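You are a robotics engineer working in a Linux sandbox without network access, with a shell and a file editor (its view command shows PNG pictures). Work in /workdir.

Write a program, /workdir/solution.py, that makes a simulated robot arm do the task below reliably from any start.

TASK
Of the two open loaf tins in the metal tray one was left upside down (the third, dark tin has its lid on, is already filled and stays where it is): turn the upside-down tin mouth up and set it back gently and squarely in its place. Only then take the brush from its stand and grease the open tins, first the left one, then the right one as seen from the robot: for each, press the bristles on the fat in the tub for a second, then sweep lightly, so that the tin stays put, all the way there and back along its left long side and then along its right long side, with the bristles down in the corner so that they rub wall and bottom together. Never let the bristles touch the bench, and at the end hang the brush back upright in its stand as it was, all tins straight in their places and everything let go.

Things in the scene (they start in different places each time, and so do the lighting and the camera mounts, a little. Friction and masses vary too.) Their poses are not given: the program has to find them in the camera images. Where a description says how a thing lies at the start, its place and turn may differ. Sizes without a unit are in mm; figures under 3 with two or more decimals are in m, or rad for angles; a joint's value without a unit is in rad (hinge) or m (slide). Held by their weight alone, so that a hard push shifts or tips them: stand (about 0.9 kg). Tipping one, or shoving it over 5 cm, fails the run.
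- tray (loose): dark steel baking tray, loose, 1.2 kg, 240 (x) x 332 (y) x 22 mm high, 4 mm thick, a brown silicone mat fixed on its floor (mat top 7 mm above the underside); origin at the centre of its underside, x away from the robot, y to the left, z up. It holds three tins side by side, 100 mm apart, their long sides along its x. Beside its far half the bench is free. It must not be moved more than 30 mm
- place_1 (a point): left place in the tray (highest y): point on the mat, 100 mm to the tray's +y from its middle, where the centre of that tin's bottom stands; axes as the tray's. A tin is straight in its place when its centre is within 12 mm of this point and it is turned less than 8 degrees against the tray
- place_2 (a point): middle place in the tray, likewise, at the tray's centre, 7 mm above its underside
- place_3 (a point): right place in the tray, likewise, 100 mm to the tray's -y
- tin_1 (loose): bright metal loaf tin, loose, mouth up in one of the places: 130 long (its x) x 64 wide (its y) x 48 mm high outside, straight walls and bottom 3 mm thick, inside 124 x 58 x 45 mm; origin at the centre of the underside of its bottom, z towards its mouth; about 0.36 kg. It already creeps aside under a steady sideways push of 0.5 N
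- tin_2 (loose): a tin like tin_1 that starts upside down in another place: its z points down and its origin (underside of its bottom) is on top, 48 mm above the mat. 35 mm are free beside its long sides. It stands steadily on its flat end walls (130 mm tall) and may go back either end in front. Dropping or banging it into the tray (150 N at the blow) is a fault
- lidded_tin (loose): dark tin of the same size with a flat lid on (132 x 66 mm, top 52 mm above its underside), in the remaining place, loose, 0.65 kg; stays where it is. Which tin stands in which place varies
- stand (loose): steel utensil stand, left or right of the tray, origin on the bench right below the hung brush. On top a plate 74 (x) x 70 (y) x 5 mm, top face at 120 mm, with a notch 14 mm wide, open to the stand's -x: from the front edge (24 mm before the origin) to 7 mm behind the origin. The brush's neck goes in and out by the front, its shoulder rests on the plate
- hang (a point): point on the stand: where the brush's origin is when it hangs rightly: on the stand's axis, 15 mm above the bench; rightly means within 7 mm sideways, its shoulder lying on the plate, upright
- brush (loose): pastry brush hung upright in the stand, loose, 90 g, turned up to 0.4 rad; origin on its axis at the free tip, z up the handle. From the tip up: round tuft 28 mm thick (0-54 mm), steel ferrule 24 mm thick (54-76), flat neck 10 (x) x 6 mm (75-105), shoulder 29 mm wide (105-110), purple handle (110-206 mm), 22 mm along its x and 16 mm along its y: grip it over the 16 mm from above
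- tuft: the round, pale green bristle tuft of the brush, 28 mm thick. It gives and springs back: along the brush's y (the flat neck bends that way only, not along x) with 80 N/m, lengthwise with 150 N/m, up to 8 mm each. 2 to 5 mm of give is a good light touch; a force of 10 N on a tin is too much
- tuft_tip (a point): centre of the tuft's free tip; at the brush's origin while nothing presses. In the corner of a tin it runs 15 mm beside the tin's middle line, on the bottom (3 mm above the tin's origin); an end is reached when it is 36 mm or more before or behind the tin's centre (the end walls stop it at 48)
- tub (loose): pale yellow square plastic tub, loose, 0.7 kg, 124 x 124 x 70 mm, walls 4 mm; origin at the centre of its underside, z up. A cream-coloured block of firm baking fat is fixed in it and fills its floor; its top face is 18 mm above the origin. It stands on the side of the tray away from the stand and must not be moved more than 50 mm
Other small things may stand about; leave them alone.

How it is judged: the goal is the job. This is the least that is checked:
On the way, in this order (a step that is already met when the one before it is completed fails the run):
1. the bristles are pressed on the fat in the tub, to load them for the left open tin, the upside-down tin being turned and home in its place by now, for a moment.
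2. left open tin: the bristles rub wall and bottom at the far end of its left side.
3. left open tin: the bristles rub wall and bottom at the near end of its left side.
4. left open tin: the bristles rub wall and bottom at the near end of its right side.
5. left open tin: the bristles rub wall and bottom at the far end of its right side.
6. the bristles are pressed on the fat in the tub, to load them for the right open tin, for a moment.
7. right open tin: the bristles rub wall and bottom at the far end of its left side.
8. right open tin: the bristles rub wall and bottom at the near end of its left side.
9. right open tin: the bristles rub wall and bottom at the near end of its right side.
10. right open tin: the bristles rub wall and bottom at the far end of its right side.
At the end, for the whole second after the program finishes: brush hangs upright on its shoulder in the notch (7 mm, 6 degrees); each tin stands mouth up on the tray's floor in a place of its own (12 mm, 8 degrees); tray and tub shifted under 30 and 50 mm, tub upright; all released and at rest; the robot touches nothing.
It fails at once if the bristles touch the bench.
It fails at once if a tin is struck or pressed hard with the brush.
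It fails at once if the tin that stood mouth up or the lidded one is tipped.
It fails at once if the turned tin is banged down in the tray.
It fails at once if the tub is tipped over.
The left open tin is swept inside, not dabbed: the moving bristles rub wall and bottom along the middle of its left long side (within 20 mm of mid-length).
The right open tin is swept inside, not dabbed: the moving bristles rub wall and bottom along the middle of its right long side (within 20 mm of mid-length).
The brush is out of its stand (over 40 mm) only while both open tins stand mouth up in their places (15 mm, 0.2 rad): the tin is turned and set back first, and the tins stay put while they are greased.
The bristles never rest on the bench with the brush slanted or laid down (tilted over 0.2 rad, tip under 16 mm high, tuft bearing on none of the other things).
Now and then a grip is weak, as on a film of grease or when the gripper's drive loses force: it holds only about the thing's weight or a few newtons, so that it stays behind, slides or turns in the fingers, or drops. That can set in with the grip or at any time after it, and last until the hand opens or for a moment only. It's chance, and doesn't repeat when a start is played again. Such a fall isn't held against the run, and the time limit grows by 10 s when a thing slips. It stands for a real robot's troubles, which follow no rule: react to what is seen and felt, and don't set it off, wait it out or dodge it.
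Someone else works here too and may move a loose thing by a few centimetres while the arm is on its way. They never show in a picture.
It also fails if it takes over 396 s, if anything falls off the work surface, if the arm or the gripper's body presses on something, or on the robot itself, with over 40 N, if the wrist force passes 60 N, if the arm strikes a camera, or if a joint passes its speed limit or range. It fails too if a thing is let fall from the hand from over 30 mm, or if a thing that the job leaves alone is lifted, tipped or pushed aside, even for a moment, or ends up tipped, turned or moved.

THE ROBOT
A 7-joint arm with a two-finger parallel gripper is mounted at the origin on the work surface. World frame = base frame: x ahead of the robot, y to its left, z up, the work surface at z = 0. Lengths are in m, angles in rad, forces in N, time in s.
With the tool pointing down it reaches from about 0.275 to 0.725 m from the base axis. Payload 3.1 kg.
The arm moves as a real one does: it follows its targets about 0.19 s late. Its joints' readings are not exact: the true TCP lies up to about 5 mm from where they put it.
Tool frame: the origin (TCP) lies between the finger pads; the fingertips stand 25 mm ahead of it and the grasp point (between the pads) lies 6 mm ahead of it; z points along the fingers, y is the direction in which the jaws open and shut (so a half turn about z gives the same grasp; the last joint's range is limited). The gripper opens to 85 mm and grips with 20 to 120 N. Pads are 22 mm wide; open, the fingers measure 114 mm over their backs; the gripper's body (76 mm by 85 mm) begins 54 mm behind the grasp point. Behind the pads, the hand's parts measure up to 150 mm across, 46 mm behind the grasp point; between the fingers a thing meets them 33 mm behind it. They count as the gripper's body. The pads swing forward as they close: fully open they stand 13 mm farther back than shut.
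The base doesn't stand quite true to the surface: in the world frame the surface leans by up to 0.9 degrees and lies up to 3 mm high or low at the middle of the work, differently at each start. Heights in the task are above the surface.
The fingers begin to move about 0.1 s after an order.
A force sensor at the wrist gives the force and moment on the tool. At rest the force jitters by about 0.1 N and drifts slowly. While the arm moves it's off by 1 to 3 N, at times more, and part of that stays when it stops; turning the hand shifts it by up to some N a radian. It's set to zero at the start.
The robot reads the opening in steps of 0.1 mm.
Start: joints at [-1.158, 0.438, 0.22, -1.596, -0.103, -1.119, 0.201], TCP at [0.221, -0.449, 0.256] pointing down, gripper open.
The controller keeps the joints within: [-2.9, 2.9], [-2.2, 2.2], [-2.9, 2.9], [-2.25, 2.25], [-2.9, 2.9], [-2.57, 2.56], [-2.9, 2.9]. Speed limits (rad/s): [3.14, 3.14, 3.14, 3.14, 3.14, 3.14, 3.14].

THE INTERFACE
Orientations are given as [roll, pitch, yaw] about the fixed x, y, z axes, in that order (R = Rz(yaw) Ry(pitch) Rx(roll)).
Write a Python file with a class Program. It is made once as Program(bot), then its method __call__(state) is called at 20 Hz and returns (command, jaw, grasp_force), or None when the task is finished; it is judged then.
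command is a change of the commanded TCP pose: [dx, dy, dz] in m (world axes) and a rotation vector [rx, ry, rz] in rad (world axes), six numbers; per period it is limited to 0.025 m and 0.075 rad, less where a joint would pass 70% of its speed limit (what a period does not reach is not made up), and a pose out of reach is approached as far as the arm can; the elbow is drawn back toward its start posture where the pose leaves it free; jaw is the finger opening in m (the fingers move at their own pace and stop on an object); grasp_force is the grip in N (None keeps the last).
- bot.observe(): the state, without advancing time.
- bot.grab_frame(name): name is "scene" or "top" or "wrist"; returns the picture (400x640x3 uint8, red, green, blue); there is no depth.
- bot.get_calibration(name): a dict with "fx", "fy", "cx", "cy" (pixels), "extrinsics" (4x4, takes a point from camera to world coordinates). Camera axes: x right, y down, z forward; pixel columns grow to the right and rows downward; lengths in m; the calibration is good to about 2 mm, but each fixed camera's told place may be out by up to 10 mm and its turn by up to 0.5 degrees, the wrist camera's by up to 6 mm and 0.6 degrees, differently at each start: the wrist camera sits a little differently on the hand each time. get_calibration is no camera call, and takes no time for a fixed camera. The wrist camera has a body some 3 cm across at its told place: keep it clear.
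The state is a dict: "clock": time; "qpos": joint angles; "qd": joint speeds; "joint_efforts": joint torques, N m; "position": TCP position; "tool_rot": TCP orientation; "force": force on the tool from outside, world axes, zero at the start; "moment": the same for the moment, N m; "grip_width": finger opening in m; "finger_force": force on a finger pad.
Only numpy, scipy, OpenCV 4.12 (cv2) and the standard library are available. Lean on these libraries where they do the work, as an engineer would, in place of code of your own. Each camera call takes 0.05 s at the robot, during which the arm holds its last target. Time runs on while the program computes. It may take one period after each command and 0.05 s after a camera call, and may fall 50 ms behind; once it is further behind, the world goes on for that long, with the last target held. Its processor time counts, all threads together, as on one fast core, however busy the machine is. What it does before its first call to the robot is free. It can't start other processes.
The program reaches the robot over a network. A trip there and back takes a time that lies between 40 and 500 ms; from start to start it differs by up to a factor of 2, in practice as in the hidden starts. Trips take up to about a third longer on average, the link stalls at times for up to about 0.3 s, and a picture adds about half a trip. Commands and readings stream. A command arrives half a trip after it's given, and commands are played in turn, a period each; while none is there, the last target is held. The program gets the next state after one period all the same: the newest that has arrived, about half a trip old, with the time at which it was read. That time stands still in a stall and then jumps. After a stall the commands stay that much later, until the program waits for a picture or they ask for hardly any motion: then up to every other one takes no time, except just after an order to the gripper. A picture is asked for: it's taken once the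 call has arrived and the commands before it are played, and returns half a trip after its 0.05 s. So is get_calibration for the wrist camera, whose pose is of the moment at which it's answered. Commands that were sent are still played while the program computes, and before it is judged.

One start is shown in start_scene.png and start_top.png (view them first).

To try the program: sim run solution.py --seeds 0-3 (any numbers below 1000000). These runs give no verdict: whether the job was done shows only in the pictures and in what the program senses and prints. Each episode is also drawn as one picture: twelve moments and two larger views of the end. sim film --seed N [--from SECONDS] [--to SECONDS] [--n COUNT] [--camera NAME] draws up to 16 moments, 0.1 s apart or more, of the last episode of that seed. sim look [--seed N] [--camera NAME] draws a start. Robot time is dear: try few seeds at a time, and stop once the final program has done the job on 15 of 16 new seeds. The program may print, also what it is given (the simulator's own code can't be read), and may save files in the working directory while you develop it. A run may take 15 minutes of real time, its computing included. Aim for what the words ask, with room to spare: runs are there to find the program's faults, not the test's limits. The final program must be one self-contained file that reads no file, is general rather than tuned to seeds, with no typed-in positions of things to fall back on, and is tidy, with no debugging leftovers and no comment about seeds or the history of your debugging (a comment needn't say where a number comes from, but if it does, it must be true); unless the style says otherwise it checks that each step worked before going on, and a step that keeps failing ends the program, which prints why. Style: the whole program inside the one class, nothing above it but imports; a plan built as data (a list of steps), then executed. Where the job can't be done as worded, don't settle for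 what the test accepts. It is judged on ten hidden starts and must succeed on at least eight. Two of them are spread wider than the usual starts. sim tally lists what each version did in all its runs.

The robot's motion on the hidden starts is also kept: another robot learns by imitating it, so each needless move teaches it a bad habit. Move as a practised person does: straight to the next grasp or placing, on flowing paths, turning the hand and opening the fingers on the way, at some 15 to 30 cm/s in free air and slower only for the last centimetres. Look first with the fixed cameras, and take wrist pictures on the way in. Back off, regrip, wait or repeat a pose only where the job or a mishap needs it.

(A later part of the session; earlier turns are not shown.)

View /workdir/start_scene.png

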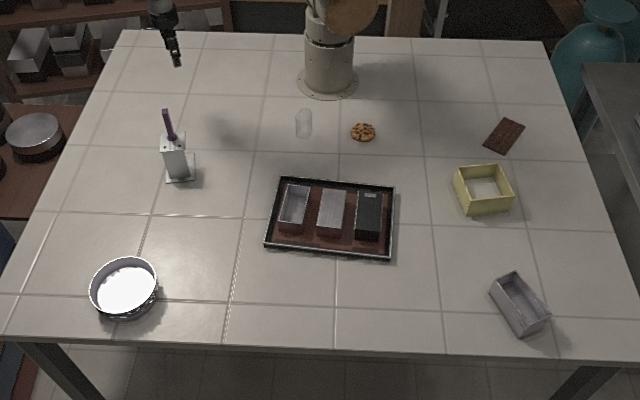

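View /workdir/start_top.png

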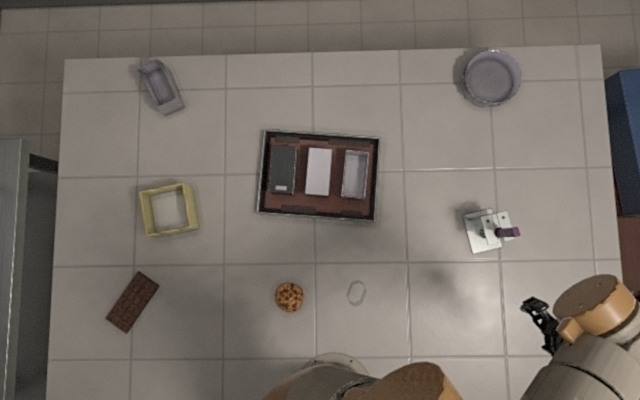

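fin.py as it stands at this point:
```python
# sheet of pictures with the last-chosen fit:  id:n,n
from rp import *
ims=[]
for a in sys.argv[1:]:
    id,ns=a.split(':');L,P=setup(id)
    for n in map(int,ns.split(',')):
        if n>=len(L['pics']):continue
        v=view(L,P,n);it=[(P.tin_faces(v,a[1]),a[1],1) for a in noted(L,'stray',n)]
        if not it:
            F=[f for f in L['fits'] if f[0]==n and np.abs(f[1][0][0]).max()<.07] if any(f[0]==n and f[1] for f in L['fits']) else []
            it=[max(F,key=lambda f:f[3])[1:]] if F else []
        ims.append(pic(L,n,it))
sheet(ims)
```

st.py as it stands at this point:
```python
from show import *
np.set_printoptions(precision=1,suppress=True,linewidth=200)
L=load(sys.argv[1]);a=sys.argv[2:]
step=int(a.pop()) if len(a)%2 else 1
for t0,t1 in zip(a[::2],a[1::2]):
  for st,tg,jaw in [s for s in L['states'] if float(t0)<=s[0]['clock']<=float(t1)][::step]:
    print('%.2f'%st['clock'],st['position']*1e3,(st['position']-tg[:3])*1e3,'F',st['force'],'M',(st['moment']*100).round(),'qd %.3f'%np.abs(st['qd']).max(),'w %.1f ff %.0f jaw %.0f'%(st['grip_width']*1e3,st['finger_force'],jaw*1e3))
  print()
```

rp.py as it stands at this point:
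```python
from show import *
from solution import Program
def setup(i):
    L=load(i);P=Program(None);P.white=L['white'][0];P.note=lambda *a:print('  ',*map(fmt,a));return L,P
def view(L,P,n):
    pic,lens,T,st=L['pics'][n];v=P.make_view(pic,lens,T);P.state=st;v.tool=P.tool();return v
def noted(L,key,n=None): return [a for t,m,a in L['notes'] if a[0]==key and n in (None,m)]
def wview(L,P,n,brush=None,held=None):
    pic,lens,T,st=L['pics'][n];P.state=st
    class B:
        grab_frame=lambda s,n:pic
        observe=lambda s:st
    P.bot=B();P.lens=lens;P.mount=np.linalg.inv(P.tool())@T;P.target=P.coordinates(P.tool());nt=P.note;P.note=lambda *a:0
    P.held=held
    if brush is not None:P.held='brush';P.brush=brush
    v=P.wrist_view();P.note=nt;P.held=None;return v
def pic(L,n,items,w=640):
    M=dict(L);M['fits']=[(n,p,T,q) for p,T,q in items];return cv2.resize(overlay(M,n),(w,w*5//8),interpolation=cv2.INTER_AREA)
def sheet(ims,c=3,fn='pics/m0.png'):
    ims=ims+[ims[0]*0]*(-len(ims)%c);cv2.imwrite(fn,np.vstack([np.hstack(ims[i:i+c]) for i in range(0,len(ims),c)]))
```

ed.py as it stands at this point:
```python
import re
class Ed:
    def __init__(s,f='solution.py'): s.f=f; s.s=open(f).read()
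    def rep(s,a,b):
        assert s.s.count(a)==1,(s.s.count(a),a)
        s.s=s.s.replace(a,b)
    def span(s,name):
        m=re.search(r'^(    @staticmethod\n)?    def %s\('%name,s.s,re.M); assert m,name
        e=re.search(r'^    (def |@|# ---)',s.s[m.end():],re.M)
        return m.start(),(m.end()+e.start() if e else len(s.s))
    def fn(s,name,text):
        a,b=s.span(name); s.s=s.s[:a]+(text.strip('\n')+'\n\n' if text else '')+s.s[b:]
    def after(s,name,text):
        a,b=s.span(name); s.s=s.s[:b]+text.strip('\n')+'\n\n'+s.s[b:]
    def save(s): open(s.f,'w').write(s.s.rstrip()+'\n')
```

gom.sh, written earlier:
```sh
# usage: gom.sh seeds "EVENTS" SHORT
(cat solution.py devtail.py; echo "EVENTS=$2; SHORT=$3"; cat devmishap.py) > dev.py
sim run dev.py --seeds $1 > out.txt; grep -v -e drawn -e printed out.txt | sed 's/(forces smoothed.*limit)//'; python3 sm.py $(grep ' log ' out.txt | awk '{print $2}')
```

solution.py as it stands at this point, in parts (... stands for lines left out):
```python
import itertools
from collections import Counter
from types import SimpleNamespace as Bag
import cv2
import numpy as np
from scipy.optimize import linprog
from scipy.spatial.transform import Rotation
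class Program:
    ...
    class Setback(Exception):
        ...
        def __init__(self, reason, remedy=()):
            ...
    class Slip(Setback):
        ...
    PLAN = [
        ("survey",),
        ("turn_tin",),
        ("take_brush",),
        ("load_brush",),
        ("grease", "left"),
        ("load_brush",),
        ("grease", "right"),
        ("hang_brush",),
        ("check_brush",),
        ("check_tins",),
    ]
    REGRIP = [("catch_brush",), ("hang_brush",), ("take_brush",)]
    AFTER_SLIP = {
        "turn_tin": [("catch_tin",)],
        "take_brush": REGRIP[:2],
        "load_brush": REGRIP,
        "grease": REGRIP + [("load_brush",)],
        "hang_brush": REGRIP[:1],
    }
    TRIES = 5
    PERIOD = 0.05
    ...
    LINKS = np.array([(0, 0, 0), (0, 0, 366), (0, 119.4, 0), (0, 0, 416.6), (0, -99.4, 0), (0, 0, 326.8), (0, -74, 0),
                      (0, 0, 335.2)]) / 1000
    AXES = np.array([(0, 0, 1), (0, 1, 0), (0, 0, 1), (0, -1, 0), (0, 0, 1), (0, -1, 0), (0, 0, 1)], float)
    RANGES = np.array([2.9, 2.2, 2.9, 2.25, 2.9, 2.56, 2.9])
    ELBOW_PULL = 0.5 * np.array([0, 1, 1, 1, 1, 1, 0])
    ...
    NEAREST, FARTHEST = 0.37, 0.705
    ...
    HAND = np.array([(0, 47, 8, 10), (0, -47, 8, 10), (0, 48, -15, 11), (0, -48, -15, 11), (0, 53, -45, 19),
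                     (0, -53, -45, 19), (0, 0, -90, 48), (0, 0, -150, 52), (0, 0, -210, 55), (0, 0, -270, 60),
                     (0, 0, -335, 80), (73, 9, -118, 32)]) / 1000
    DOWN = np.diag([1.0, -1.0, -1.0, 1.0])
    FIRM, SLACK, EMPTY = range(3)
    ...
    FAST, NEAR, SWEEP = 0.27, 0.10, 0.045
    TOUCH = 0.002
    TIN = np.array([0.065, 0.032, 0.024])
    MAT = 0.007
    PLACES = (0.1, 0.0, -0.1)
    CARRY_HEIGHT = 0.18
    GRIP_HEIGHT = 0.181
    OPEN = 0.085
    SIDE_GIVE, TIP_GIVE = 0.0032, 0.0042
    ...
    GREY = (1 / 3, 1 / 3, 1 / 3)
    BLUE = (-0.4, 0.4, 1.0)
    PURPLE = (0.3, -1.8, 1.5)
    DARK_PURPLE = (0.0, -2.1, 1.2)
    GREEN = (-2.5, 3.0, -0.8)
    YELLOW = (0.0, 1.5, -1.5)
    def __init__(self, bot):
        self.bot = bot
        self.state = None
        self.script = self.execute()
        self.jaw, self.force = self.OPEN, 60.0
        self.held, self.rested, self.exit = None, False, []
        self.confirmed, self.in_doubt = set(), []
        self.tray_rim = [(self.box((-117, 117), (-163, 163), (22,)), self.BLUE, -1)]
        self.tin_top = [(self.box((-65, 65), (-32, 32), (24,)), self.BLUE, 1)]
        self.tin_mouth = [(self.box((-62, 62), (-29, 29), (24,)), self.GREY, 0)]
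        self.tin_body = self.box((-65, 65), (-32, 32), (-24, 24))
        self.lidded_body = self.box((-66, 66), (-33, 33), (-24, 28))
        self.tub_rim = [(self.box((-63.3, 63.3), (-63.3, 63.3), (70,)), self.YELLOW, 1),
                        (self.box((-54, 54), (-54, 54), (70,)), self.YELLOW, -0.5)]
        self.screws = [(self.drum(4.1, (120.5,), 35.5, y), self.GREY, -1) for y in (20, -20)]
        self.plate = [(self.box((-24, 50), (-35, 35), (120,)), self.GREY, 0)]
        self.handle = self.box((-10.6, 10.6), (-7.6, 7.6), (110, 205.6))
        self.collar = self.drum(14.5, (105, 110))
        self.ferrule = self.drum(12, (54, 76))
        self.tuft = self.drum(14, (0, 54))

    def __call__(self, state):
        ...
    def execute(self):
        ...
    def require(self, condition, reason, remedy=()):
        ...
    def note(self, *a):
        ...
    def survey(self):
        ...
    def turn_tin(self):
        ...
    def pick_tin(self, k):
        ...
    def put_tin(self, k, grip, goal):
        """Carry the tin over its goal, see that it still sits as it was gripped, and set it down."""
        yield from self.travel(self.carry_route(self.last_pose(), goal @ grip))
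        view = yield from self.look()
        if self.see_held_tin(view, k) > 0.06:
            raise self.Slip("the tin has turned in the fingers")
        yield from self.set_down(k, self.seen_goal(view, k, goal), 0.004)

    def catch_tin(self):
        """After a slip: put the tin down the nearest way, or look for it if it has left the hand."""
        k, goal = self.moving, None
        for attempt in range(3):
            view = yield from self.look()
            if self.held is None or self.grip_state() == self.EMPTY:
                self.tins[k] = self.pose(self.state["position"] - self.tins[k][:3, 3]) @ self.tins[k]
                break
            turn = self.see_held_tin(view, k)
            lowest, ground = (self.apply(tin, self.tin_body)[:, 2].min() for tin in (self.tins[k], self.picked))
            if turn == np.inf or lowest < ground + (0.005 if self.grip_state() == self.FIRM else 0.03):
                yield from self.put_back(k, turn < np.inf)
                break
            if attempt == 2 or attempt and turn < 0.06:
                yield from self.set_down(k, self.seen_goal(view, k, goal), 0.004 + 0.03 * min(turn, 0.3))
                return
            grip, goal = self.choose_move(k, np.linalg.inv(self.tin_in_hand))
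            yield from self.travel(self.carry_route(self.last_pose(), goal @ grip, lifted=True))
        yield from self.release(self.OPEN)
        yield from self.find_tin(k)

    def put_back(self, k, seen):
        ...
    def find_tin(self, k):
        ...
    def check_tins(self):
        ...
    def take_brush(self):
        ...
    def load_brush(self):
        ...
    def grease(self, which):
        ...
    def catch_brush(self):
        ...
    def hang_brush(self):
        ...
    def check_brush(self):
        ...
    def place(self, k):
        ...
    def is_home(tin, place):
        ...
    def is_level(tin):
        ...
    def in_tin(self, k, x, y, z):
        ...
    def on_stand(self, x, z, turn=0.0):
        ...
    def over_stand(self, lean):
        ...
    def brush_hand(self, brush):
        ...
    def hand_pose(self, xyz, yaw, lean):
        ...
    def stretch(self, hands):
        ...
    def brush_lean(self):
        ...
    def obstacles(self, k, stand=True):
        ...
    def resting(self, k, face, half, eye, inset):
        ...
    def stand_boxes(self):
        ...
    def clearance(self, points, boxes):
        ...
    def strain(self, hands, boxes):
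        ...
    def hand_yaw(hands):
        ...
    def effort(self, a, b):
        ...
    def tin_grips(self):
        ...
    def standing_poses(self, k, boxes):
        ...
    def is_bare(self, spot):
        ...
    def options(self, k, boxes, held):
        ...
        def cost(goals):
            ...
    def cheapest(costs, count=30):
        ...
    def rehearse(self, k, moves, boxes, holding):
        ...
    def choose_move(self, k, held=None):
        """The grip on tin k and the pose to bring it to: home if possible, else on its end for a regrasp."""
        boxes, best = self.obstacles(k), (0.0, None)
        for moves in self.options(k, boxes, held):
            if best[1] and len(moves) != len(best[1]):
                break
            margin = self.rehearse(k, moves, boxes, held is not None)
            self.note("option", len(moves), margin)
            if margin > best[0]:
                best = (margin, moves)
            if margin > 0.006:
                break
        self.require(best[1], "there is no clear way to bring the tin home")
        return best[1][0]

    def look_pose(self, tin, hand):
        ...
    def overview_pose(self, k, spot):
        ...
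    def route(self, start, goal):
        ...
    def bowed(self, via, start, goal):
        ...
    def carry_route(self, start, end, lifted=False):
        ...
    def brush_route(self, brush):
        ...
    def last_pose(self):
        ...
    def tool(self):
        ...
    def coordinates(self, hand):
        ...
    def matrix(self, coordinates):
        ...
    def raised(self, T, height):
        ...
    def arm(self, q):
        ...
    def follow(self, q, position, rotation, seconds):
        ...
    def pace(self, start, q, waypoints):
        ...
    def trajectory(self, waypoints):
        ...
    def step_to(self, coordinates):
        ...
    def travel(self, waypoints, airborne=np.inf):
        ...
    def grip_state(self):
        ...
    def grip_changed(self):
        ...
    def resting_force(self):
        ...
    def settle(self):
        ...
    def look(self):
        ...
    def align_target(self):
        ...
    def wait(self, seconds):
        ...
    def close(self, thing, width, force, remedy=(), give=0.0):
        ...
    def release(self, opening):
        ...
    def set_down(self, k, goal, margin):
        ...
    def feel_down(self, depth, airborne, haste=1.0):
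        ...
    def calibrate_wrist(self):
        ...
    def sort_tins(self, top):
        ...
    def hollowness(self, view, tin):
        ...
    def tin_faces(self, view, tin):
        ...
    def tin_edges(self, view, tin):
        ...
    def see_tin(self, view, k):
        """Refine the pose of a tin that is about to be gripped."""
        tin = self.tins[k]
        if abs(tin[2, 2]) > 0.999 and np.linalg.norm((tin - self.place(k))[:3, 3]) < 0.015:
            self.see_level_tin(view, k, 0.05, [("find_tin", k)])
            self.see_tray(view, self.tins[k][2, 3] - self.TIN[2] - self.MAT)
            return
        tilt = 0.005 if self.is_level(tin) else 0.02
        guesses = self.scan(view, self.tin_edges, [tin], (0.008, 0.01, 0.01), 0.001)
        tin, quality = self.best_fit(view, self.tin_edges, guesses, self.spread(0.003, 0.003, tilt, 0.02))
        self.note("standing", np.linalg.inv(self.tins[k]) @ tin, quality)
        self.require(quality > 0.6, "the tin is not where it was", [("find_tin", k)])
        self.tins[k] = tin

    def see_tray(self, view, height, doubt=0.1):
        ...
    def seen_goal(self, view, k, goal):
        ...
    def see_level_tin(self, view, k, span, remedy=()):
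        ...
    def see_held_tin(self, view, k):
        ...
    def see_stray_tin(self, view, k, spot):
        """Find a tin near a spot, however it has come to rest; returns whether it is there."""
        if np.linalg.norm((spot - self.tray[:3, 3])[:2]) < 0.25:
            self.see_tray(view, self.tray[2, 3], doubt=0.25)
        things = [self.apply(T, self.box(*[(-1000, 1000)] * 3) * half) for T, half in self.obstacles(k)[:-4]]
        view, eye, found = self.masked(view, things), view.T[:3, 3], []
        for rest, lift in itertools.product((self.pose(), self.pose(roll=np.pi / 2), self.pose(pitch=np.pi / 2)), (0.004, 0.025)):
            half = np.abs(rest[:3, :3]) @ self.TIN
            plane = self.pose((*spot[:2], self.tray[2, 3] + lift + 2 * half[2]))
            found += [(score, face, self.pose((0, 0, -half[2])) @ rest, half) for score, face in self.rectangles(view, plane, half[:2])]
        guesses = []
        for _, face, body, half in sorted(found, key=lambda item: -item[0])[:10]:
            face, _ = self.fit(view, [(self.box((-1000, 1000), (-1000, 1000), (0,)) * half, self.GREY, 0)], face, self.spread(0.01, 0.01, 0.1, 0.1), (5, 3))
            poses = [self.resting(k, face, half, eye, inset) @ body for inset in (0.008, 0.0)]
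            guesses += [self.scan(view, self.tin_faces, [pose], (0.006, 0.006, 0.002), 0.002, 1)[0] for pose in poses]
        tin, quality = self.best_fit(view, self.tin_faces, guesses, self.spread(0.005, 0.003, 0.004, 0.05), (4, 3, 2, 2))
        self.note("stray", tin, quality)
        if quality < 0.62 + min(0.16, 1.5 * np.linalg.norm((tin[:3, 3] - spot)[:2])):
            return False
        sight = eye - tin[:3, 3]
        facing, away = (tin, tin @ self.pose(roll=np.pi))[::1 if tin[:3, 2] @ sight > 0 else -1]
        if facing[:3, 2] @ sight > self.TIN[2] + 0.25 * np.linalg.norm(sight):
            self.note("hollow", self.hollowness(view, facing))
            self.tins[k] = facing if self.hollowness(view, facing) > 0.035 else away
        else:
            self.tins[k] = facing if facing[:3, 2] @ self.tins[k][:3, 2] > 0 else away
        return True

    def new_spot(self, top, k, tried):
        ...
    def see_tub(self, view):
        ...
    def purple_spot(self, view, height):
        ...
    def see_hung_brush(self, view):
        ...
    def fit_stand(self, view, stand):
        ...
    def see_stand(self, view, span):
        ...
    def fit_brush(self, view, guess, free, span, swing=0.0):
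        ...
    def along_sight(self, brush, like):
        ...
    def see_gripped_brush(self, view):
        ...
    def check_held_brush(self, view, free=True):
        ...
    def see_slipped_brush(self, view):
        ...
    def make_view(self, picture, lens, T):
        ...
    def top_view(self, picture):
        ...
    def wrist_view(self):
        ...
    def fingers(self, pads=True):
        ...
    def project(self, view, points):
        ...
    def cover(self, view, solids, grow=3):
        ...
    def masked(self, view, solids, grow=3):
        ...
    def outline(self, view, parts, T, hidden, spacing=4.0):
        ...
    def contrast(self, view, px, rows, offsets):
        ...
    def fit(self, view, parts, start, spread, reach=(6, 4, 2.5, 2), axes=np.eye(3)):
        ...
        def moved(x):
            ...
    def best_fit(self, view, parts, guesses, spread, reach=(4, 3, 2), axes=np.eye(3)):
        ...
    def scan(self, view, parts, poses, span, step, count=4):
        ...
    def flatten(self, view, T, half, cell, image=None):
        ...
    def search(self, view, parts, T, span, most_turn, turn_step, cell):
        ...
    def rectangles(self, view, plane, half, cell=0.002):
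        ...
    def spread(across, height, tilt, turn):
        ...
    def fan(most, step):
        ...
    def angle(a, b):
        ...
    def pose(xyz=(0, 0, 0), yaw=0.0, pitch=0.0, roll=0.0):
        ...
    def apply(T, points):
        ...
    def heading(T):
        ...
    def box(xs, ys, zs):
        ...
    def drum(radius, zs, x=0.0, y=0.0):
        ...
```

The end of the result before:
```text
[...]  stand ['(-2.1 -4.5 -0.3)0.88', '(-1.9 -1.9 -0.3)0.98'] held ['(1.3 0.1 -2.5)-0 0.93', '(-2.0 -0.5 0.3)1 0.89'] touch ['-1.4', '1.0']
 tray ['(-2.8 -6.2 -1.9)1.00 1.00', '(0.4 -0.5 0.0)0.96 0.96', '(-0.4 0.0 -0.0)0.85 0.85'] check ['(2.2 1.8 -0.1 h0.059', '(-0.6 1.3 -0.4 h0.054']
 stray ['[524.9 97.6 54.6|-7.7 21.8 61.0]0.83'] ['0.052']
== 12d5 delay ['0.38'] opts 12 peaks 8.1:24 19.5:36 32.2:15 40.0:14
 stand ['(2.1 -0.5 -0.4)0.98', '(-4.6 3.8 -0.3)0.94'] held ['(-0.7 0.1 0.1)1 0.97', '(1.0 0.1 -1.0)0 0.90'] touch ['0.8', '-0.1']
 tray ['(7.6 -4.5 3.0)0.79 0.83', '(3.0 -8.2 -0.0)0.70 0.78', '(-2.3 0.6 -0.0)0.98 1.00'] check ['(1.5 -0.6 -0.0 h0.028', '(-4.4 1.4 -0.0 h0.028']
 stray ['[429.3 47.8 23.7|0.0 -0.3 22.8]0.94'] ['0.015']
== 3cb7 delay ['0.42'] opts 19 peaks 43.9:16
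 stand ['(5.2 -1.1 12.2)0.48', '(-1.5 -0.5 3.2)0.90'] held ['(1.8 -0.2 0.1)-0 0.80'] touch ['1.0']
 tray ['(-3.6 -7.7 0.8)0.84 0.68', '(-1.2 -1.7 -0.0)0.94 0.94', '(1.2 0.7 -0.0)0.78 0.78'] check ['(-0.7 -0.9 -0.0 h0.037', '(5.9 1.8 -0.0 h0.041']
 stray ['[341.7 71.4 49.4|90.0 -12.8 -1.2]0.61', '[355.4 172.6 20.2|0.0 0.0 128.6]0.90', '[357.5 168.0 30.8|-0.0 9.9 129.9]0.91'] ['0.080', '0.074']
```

```bash
cd /workdir && python3 show.py 3cb7 stray standing held tin set spot; python3 fin.py d97e:6 17fb:6,7,8 12d5:4,5 3cb7:4,5,6,7,8,9,10; python3 st.py d97e 6.9 8.1 | cut -c1-150
```

View /workdir/pics/m0.png

```text
6.4 #2 tin 0 [505.7 27.0 31.2|-0.1 -0.0 -7.2] 1.000
16.7 #5 stray [341.7 71.4 49.4|90.0 -12.8 -1.2] 0.615
21.1 #6 spot 0.380 0.160 0.842
25.2 #7 stray [355.4 172.6 20.2|0.0 0.0 128.6] 0.897
29.0 #8 standing [5.2 -1.1 12.2|-0.2 0.0 0.2] 0.476
31.6 #9 stray [357.5 168.0 30.8|-0.0 9.9 129.9] 0.915
35.6 #10 standing [-1.5 -0.5 3.2|0.1 -0.0 -0.3] 0.897
40.6 #11 held [1.8 -0.2 0.1|0.0 -0.2 -0.2] 0.803
44.2 #11 set [498.6 27.0 31.7|-0.0 0.0 172.3] [498.7 27.1 31.2|-0.0 0.0 172.3]
6.94 [605.6 -64.2  47.5] [ 0.2  0.3 -0.7] F [-0.3 -0.2  0.1] M [-3. 58. -1.] qd 0.026 w 85.0 ff 0 jaw 0
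6.99 [605.7 -64.3  47.3] [ 0.3  0.2 -1.9] F [-0.5 -0.1  0.1] M [-3. 60.  1.] qd 0.022 w 85.0 ff 0 jaw 0
7.04 [605.8 -64.4  47.2] [ 0.4  0.1 -2. ] F [0.1 0.2 0. ] M [-4. 58.  0.] qd 0.023 w 85.0 ff 0 jaw 0
7.09 [605.8 -64.5  47.1] [ 0.4  0.1 -2.1] F [-0.3 -0.3 -0. ] M [-4. 58. -1.] qd 0.017 w 85.0 ff 0 jaw 0
7.14 [605.7 -64.5  47. ] [ 0.3  0.  -2.2] F [-0.  -0.   0.1] M [-5. 58. -0.] qd 0.020 w 83.6 ff 0 jaw 0
7.19 [605.7 -64.6  46.9] [ 0.3 -0.  -2.3] F [-0.1 -0.2  0. ] M [-6. 59. -1.] qd 0.018 w 77.3 ff 0 jaw 0
7.24 [605.7 -64.6  46.9] [ 0.3 -0.  -2.4] F [-0.2 -0.   0.1] M [-4. 56. -0.] qd 0.013 w 70.5 ff 0 jaw 0
7.29 [605.8 -64.7  46.9] [ 0.4 -0.2 -2.3] F [-20.8   0.4  28.5] M [28. 10. 33.] qd 0.093 w 63.5 ff 30 jaw 0
7.34 [606.  -64.8  47.2] [ 0.7 -0.2 -2.1] F [-6.5  0.3  9.8] M [-13.  35.  -1.] qd 0.084 w 62.9 ff 91 jaw 0
7.39 [606.  -64.7  47.2] [ 0.6 -0.2 -2.1] F [-1.8  0.5  2.9] M [-5. 64.  5.] qd 0.014 w 62.9 ff 91 jaw 0
7.44 [606.  -64.8  47.2] [ 0.6 -0.3 -2.3] F [-4.4  1.  10.3] M [14.  5. 21.] qd 0.025 w 62.9 ff 92 jaw 0
7.49 [606.  -64.8  47.2] [ 0.6 -0.3 -2.8] F [-4.4  0.8 10.3] M [ 9.  9. 18.] qd 0.015 w 62.9 ff 91 jaw 0
7.54 [606.  -64.8  47.2] [ 0.6 -0.2 -3.8] F [-2.3  0.4  4.8] M [-6. 40. 11.] qd 0.016 w 62.9 ff 91 jaw 0
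7.59 [606.  -64.8  47.2] [ 0.6 -0.3 -5.3] F [-1.5  0.   3.3] M [-12.  48.   8.] qd 0.014 w 62.9 ff 91 jaw 0
7.64 [606.  -64.8  47.2] [ 0.6 -0.3 -7.7] F [ 0.6 -0.4  1.8] M [-29.  32.  -6.] qd 0.032 w 62.9 ff 91 jaw 0
7.69 [605.9 -64.7  47.3] [  0.5  -0.2 -11. ] F [ 2.5 -0.6 -1.2] M [-30.  35. -11.] qd 0.035 w 62.9 ff 90 jaw 0
7.74 [605.5 -64.6  47.3] [  0.1  -0.1 -15.3] F [ 1.  -0.4 -2.2] M [-23.  59. -12.] qd 0.036 w 62.9 ff 90 jaw 0
7.79 [605.3 -64.5  47.5] [ -0.1   0.  -20.6] F [ 0.5 -0.2 -3.1] M [-16.  93.  -6.] qd 0.031 w 62.9 ff 90 jaw 0
7.84 [605.  -64.4  47.8] [ -0.3   0.1 -26.6] F [-0.4  0.3 -4.2] M [-12. 124.  -1.] qd 0.042 w 62.9 ff 90 jaw 0
7.89 [605.1 -64.3  48.3] [ -0.3   0.2 -33. ] F [-0.2  0.2 -4.2] M [-10. 130.   0.] qd 0.046 w 62.9 ff 90 jaw 0
7.94 [605.5 -64.4  49.5] [  0.1   0.1 -39.3] F [ 0.4  0.3 -4.1] M [-10. 126.  -1.] qd 0.065 w 62.9 ff 90 jaw 0
7.99 [605.8 -64.5  50.9] [  0.4   0.  -45.4] F [ 0.6  0.5 -4.5] M [-11. 128.  -0.] qd 0.087 w 62.9 ff 90 jaw 0
8.04 [606.1 -64.6  52.9] [  0.7  -0.1 -50.9] F [ 0.5  0.4 -4.7] M [-12. 129.  -2.] qd 0.120 w 62.9 ff 90 jaw 0
8.09 [606.3 -64.7  55.7] [  0.9  -0.2 -55.6] F [ 0.6  0.5 -4.4] M [-10. 124.  -3.] qd 0.166 w 62.9 ff 90 jaw 0
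```

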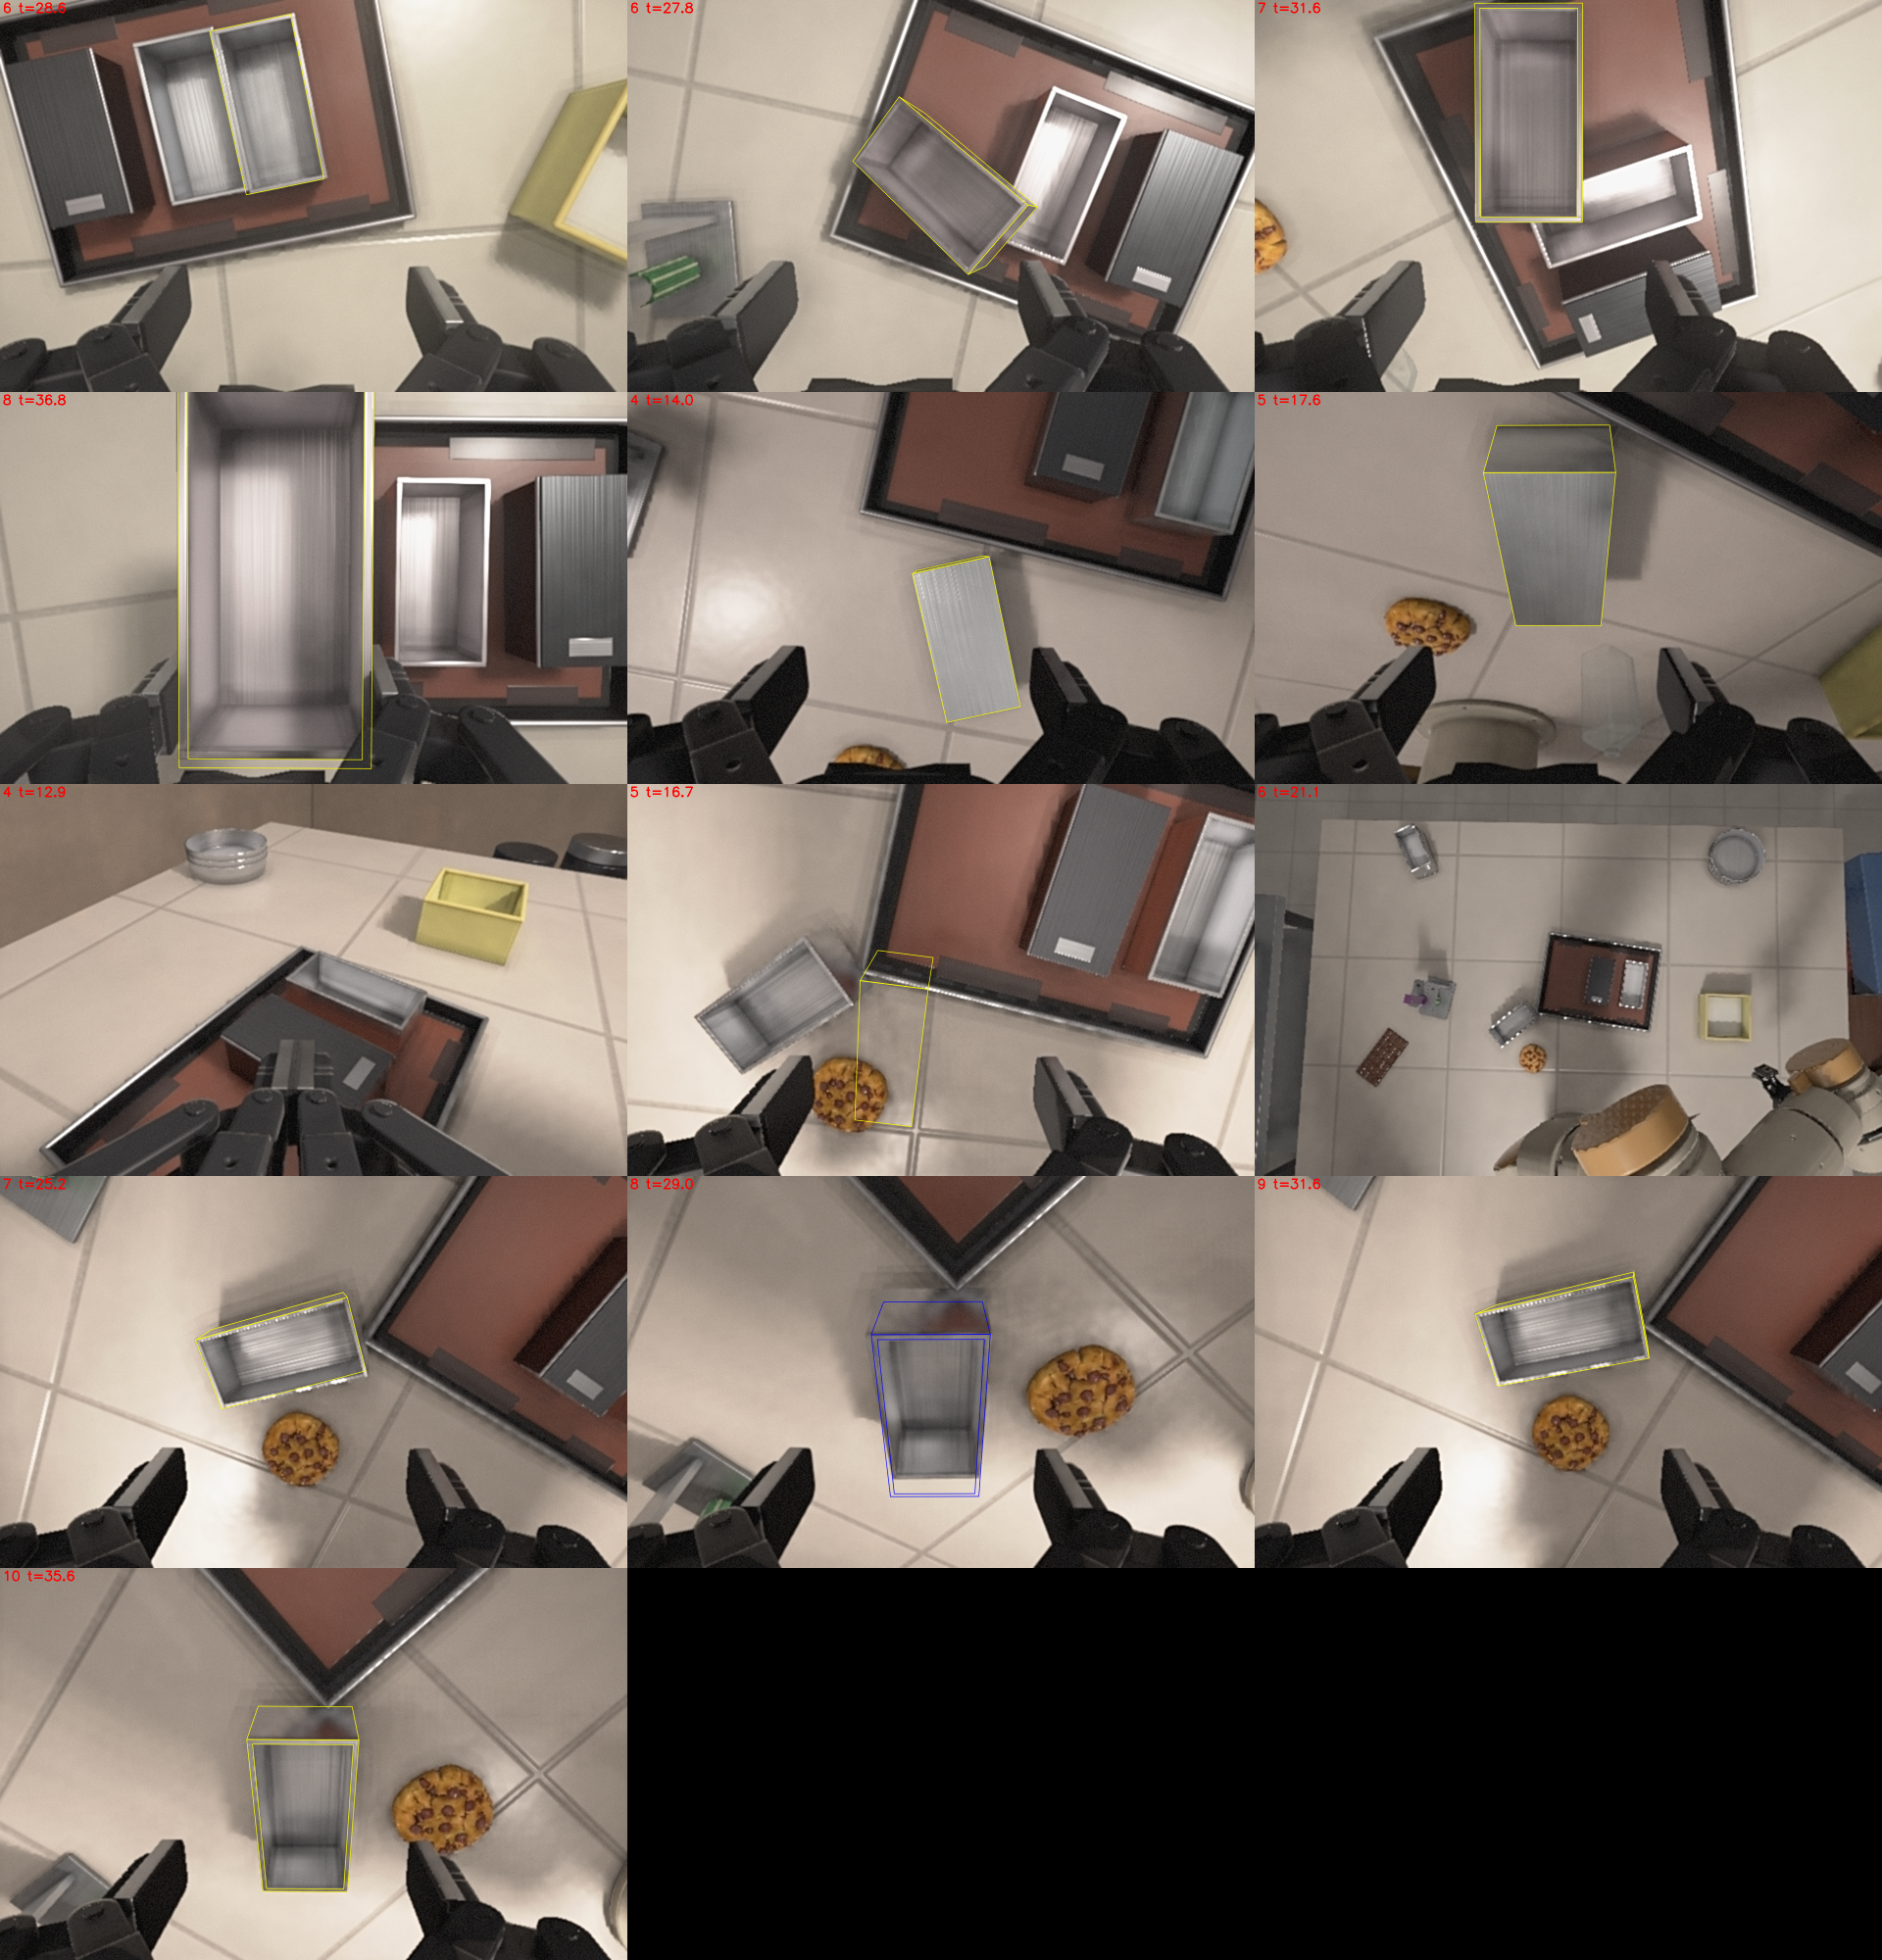

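```bash
cd /workdir && for i in d97e edf0; do python3 show.py $i survey tray tin | cut -c1-120; done; cat > t30.py <<'E'
from rp import *
ims=[]
for id in ['d97e','edf0','8bf4','29f6']:
    L=load(id);M=dict(L);M['fits']=[(2,f[1],f[2],i) for i,f in enumerate([f for f in L['fits'] if f[0]==2 and np.abs(f[1][0][0]).max()>.1])]
    ims.append(cv2.resize(overlay(M,2),(960,600),interpolation=cv2.INTER_AREA))
sheet(ims,2)
E
python3 t30.py
```

View /workdir/pics/m0.png

```text
0.9 #1 survey [637.4 47.0 -0.6|0.0 0.0 6.9] [554.3 -307.7 0.0|0.0 0.0 -29.8] [413.5 440.4 0.0|0.0 0.0 0.0] 0
5.1 #2 tin 2 [650.0 -60.7 32.6|-0.0 -0.0 4.9] 1.000
5.1 #2 tray [-0.0 5.0 2.2|-0.0 -0.0 -0.4] 0.833 0.889
28.6 #6 tray [-1.2 -2.6 -0.0|-0.0 0.0 -0.2] 0.839 0.777
0.9 #1 survey [637.4 47.0 -0.6|0.0 0.0 6.9] [554.3 -307.7 0.0|0.0 0.0 -29.8] [413.5 440.4 0.0|0.0 0.0 0.0] 0
5.1 #2 tin 2 [650.0 -60.7 32.6|-0.0 -0.0 4.9] 1.000
5.1 #2 tray [-0.1 -11.0 2.2|-0.0 -0.0 -0.4] 0.759 0.907
27.2 #6 tray [1.1 0.9 -0.1|-0.0 0.0 0.1] 0.840 0.880
```

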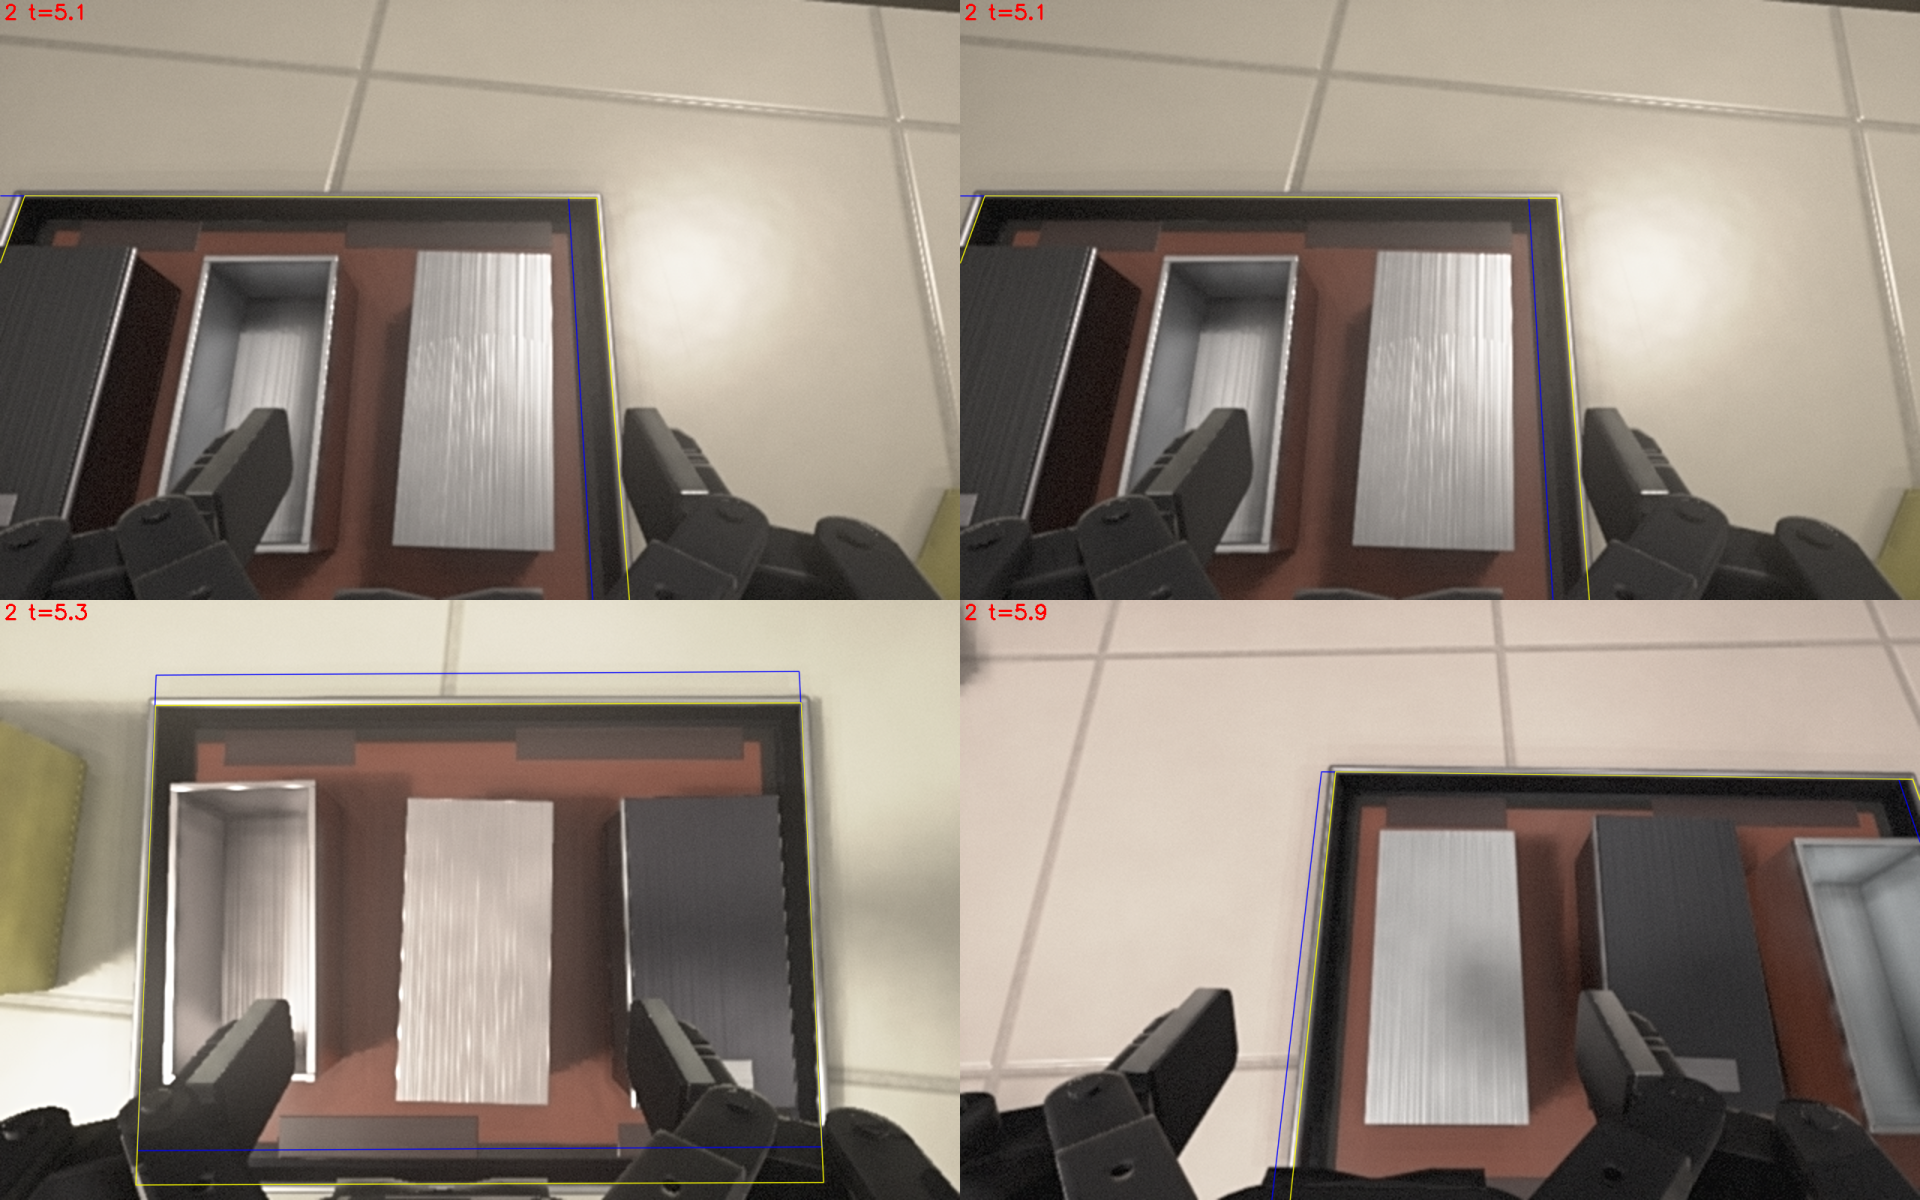

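```bash
cd /workdir && cat > e6.py <<'E'
from ed import Ed
e=Ed()
e.fn('see_tray','''
    def see_tray(self, view, height, doubt):
        """Update the tray and the tins in it, if its rim fits better by doubt than where it is thought to be."""
        tray = self.raised(self.tray, height - self.tray[2, 3])
        qualities, spread = [], self.spread(0.01, 0.0001, 0.001, 0.05)
        for guess in (tray, self.search(view, self.tray_rim, tray, (0.06, 0.06), 0.24, 0.04, 0.004)[0]):
            tins = [self.apply(guess @ self.pose((0, y, self.MAT + self.TIN[2])), self.lidded_body) for y in self.PLACES]
            tray, quality = self.fit(self.masked(view, tins), self.tray_rim, guess, spread, (7, 4, 3, 2))
            qualities.append(quality)
        self.note("tray", np.linalg.inv(self.tray) @ tray, *qualities)
        if qualities[1] > max(0.45, qualities[0] + doubt):
            for k in self.tins.keys() - {self.moving}:
                self.tins[k] = tray @ np.linalg.inv(self.tray) @ self.tins[k]
            self.tray = tray
''')
e.rep("- self.TIN[2] - self.MAT)\n","- self.TIN[2] - self.MAT, doubt=-0.3)\n")
e.rep("self.see_tray(view, self.tray[2, 3], doubt=0.25)","self.see_tray(view, self.tray[2, 3], doubt=-0.05)")
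e.rep("for inset in (0.008, 0.0)]","for inset in (0.008, 0.001, -0.005)]")
e.rep('''        self.require(best[1], "there is no clear way to bring the tin home")
        return best[1][0]
''','''        remedy = [("nudge_tin", k), ("find_tin", k)] if held is None else [("lower_tin", k), ("find_tin", k)]
        self.require(best[1], "there is no clear way to bring the tin home", remedy)
        return best[1][0]
''')
e.fn('catch_tin','''
    def catch_tin(self):
        """After a slip: put the tin down the nearest way, or look for it if it has left the hand."""
        k, goal = self.moving, None
        for attempt in range(3 if self.held else 0):
            turn = self.see_held_tin((view := (yield from self.look())), k)
            lowest, ground = (self.apply(tin, self.tin_body)[:, 2].min() for tin in (self.tins[k], self.picked))
            if turn == np.inf or lowest < ground + (0.005 if self.grip_state() == self.FIRM else 0.03):
                yield from self.lower_tin(k, turn < np.inf)
                yield from self.find_tin(k)
                return
            if attempt == 2 or attempt and turn < 0.06:
                yield from self.set_down(k, self.seen_goal(view, k, goal), 0.004 + 0.03 * min(turn, 0.3))
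                return
            grip, goal = self.choose_move(k, np.linalg.inv(self.tin_in_hand))
            yield from self.travel(self.carry_route(self.last_pose(), goal @ grip, lifted=True))
''')
e.rep("            turn = self.see_held_tin((view := (yield from self.look())), k)\n","            view = yield from self.look()\n            turn = self.see_held_tin(view, k)\n")
e.fn('put_back','''
    def lower_tin(self, k, just_lifted=False):
        """Let a tin down where it is until it bears, and let go."""
        if self.grip_state() != self.EMPTY:
            pads = self.apply(np.linalg.inv(self.tin_in_hand), (0, 0, 0.006))
            lifted = self.target[2] - self.apply(self.picked, pads)[2] - 0.01
            clear = self.target[2] - self.tray[2, 3] - self.CARRY_HEIGHT
            airborne = self.resting_force()
            yield from self.travel([(self.raised(self.last_pose(), -max(lifted if just_lifted else clear, 0)), 0.04)], airborne)
            yield from self.feel_down(0.004 if just_lifted else self.target[2] - self.tray[2, 3] - 0.045, airborne, 1.5)
        self.tins[k] = self.pose(self.state["position"] - self.tins[k][:3, 3]) @ self.tins[k]
        yield from self.release(self.OPEN)

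    def nudge_tin(self, k):
        """Draw a lying tin that is hemmed in towards the robot with shut fingers, so that its near end stands free."""
        tin, boxes = self.tins[k], self.obstacles(k)
        self.require(self.is_level(tin) and abs(tin[2, 0]) < 0.5, "the tin cannot be slid free")
        top = self.pose(tin[:3, 3] + (0, 0, np.abs(tin[2, :3]) @ self.TIN), self.heading(tin) + np.pi * (tin[0, 0] < 0))
        ways = np.arange(0, 0.056, 0.005)
        ends = np.array([self.apply(top, self.box((-65 - 1000 * way,), (-22, 0, 22), (-40,))) for way in ways])
        way = ways[np.cumprod(self.clearance(ends, boxes).min(1) > 0.003).sum() - 1]
        at = lambda x, z: top @ self.hand_pose((x, 0, z), 0, 0.25) @ self.pose((0, 0, -0.025))
        self.jaw = 0.0
        yield from self.travel(self.route(self.last_pose(), at(0.088, 0.05)))
        yield from self.travel([(at(0.088, -0.015), self.NEAR), (at(0.072 - way, -0.015), 0.03)], self.resting_force())
        self.tins[k] = self.pose(-way * top[:3, 0]) @ tin
        self.exit = [(at(0.08 - way, 0.06), self.NEAR)]
''')
e.rep("self.confirmed, self.in_doubt = set(), []","self.moving, self.confirmed, self.in_doubt = None, set(), []")
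e.save()
E
python3 e6.py; sh gom.sh 19-22 "[(1,.00103,(0,.3),30),(2,.00103,(0,.3),30),(1,.00095,(1.2,3),30),(2,.00095,(1.2,3),30)]" 1
```

```text
seed 19: ran (59.68 s, 3.14 s of it while the program computed)
  peaks : {'wrist_N': 11.33, 'joint_speed': 0.53}
    event (2, 0.00095, (1.2, 3), 30) at 1.22
    log a532
    22.2 s, turn_tin: the grip gives way
    35.5 s, turn_tin: the tin has turned in the fingers
    Done.
seed 20: ran (48.93 s, 3.93 s of it while the program computed)
  peaks : {'wrist_N': 19.21, 'joint_speed': 0.48}
    event (1, 0.00103, (0, 0.3), 30) at 0.07
    log d401
    8.1 s, turn_tin: the grip gives way
    Done.
seed 21: ran (46.29 s, 5.5 s of it while the program computed)
  peaks : {'wrist_N': 14.7, 'joint_speed': 0.56}
    event (1, 0.00103, (0, 0.3), 30) at 0.09
    log 74fc
    8.5 s, turn_tin: the grip gives way
    Done.
seed 22: ran (34.32 s, 1.32 s of it while the program computed)
  peaks : {'wrist_N': 15.84, 'joint_speed': 0.49}
    event (1, 0.00095, (1.2, 3), 30) at 2.76
    log 6842
    11.2 s, turn_tin: the grip gives way
    Done.
4 run
== a532 delay ['0.37'] opts 6 peaks 14.4:12
 stand ['(-3.4 -7.3 1.7)0.89', '(3.4 0.9 0.0)0.95', '(1.0 1.0 2.2)0.99'] held ['(-0.3 -0.0 -0.3)1 0.91', '(-1.2 0.9 1.0)-1 0.76', '(-0.9 0.8 0.0)-2 0.87', '(-3.0 0.1 0.3)-0 0.90', '(-9.6 0.1 -7.5)1 0.65', '(-2.7 -0.3 -10.4)8 0.94', '(0.8 0.0 -0.1)0 0.91', '(-1.2 0.1 0.1)1 0.84', '(-3.7 -0.1 -0.9)0 0.94'] touch ['-3.7', '2.1', '-2.0', '0.6']
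 tray ['(-4.4 -14.2 1.9)0.71 0.96', '(1.7 -3.0 -0.0)0.95 0.97'] check ['(-3.0 0.2 0.4 h0.050', '(4.0 -0.7 -0.7 h0.049']
== d401 delay ['0.48'] opts 3 peaks 7.5:13 29.2:14 43.4:19
 stand ['(-4.1 -4.1 2.7)0.91'] held ['(5.1 -0.1 3.0)-0 0.67', '(-6.3 -0.3 17.3)-20 0.98', '(3.0 -0.2 -1.0)0 0.90', '(-0.2 0.4 -2.7)-0 0.87'] touch ['-1.6', '0.6']
 tray ['(-4.6 6.1 1.5)0.97 0.97', '(0.0 0.2 -0.0)0.77 0.77', '(-0.0 -0.7 -0.5)1.00 1.00', '(-0.6 -2.8 0.0)0.89 0.89'] check ['(1.7 0.8 1.4 h0.048', '(-2.5 -2.6 0.1 h0.065']
 stray ['[575.0 -173.0 32.3|-0.0 -0.0 -0.4]1.00'] ['0.009']
== 74fc delay ['0.37'] opts 44 peaks 10.7:12 20.0:37
 stand ['(-3.9 -4.8 -1.7)0.95'] held ['(3.9 -0.1 -4.5)1 0.84', '(1.3 0.2 -0.1)0 0.93', '(0.4 0.1 -0.3)1 0.92'] touch ['-1.9', '0.7']
 tray ['(-9.1 -12.8 1.0)0.68 0.66', '(0.3 -2.8 0.1)0.75 0.75', '(-0.6 1.4 0.1)0.78 0.53', '(-2.9 -1.7 0.0)0.99 0.98'] check ['(-1.4 -2.0 -2.5 h0.050', '(5.9 -2.1 -0.9 h0.049']
 stray ['[480.2 -71.7 33.4|0.0 -0.0 172.9]1.00'] ['0.019']
== 6842 delay ['0.41'] opts 3 peaks 29.4:17
 stand ['(-3.0 -3.8 3.5)0.95'] held ['(-1.4 -0.1 1.3)-0 0.94', '(0.0 0.0 -0.1)-0 0.95', '(0.0 0.0 -0.0)-0 0.94', '(0.1 0.1 -1.6)0 0.84'] touch ['-3.5', '-0.7']
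 tray ['(1.7 2.2 0.1)0.82 0.82', '(3.3 -6.0 0.0)0.84 0.98'] check ['(-0.3 1.5 0.3 h0.044', '(-5.6 0.2 0.7 h0.048']
```

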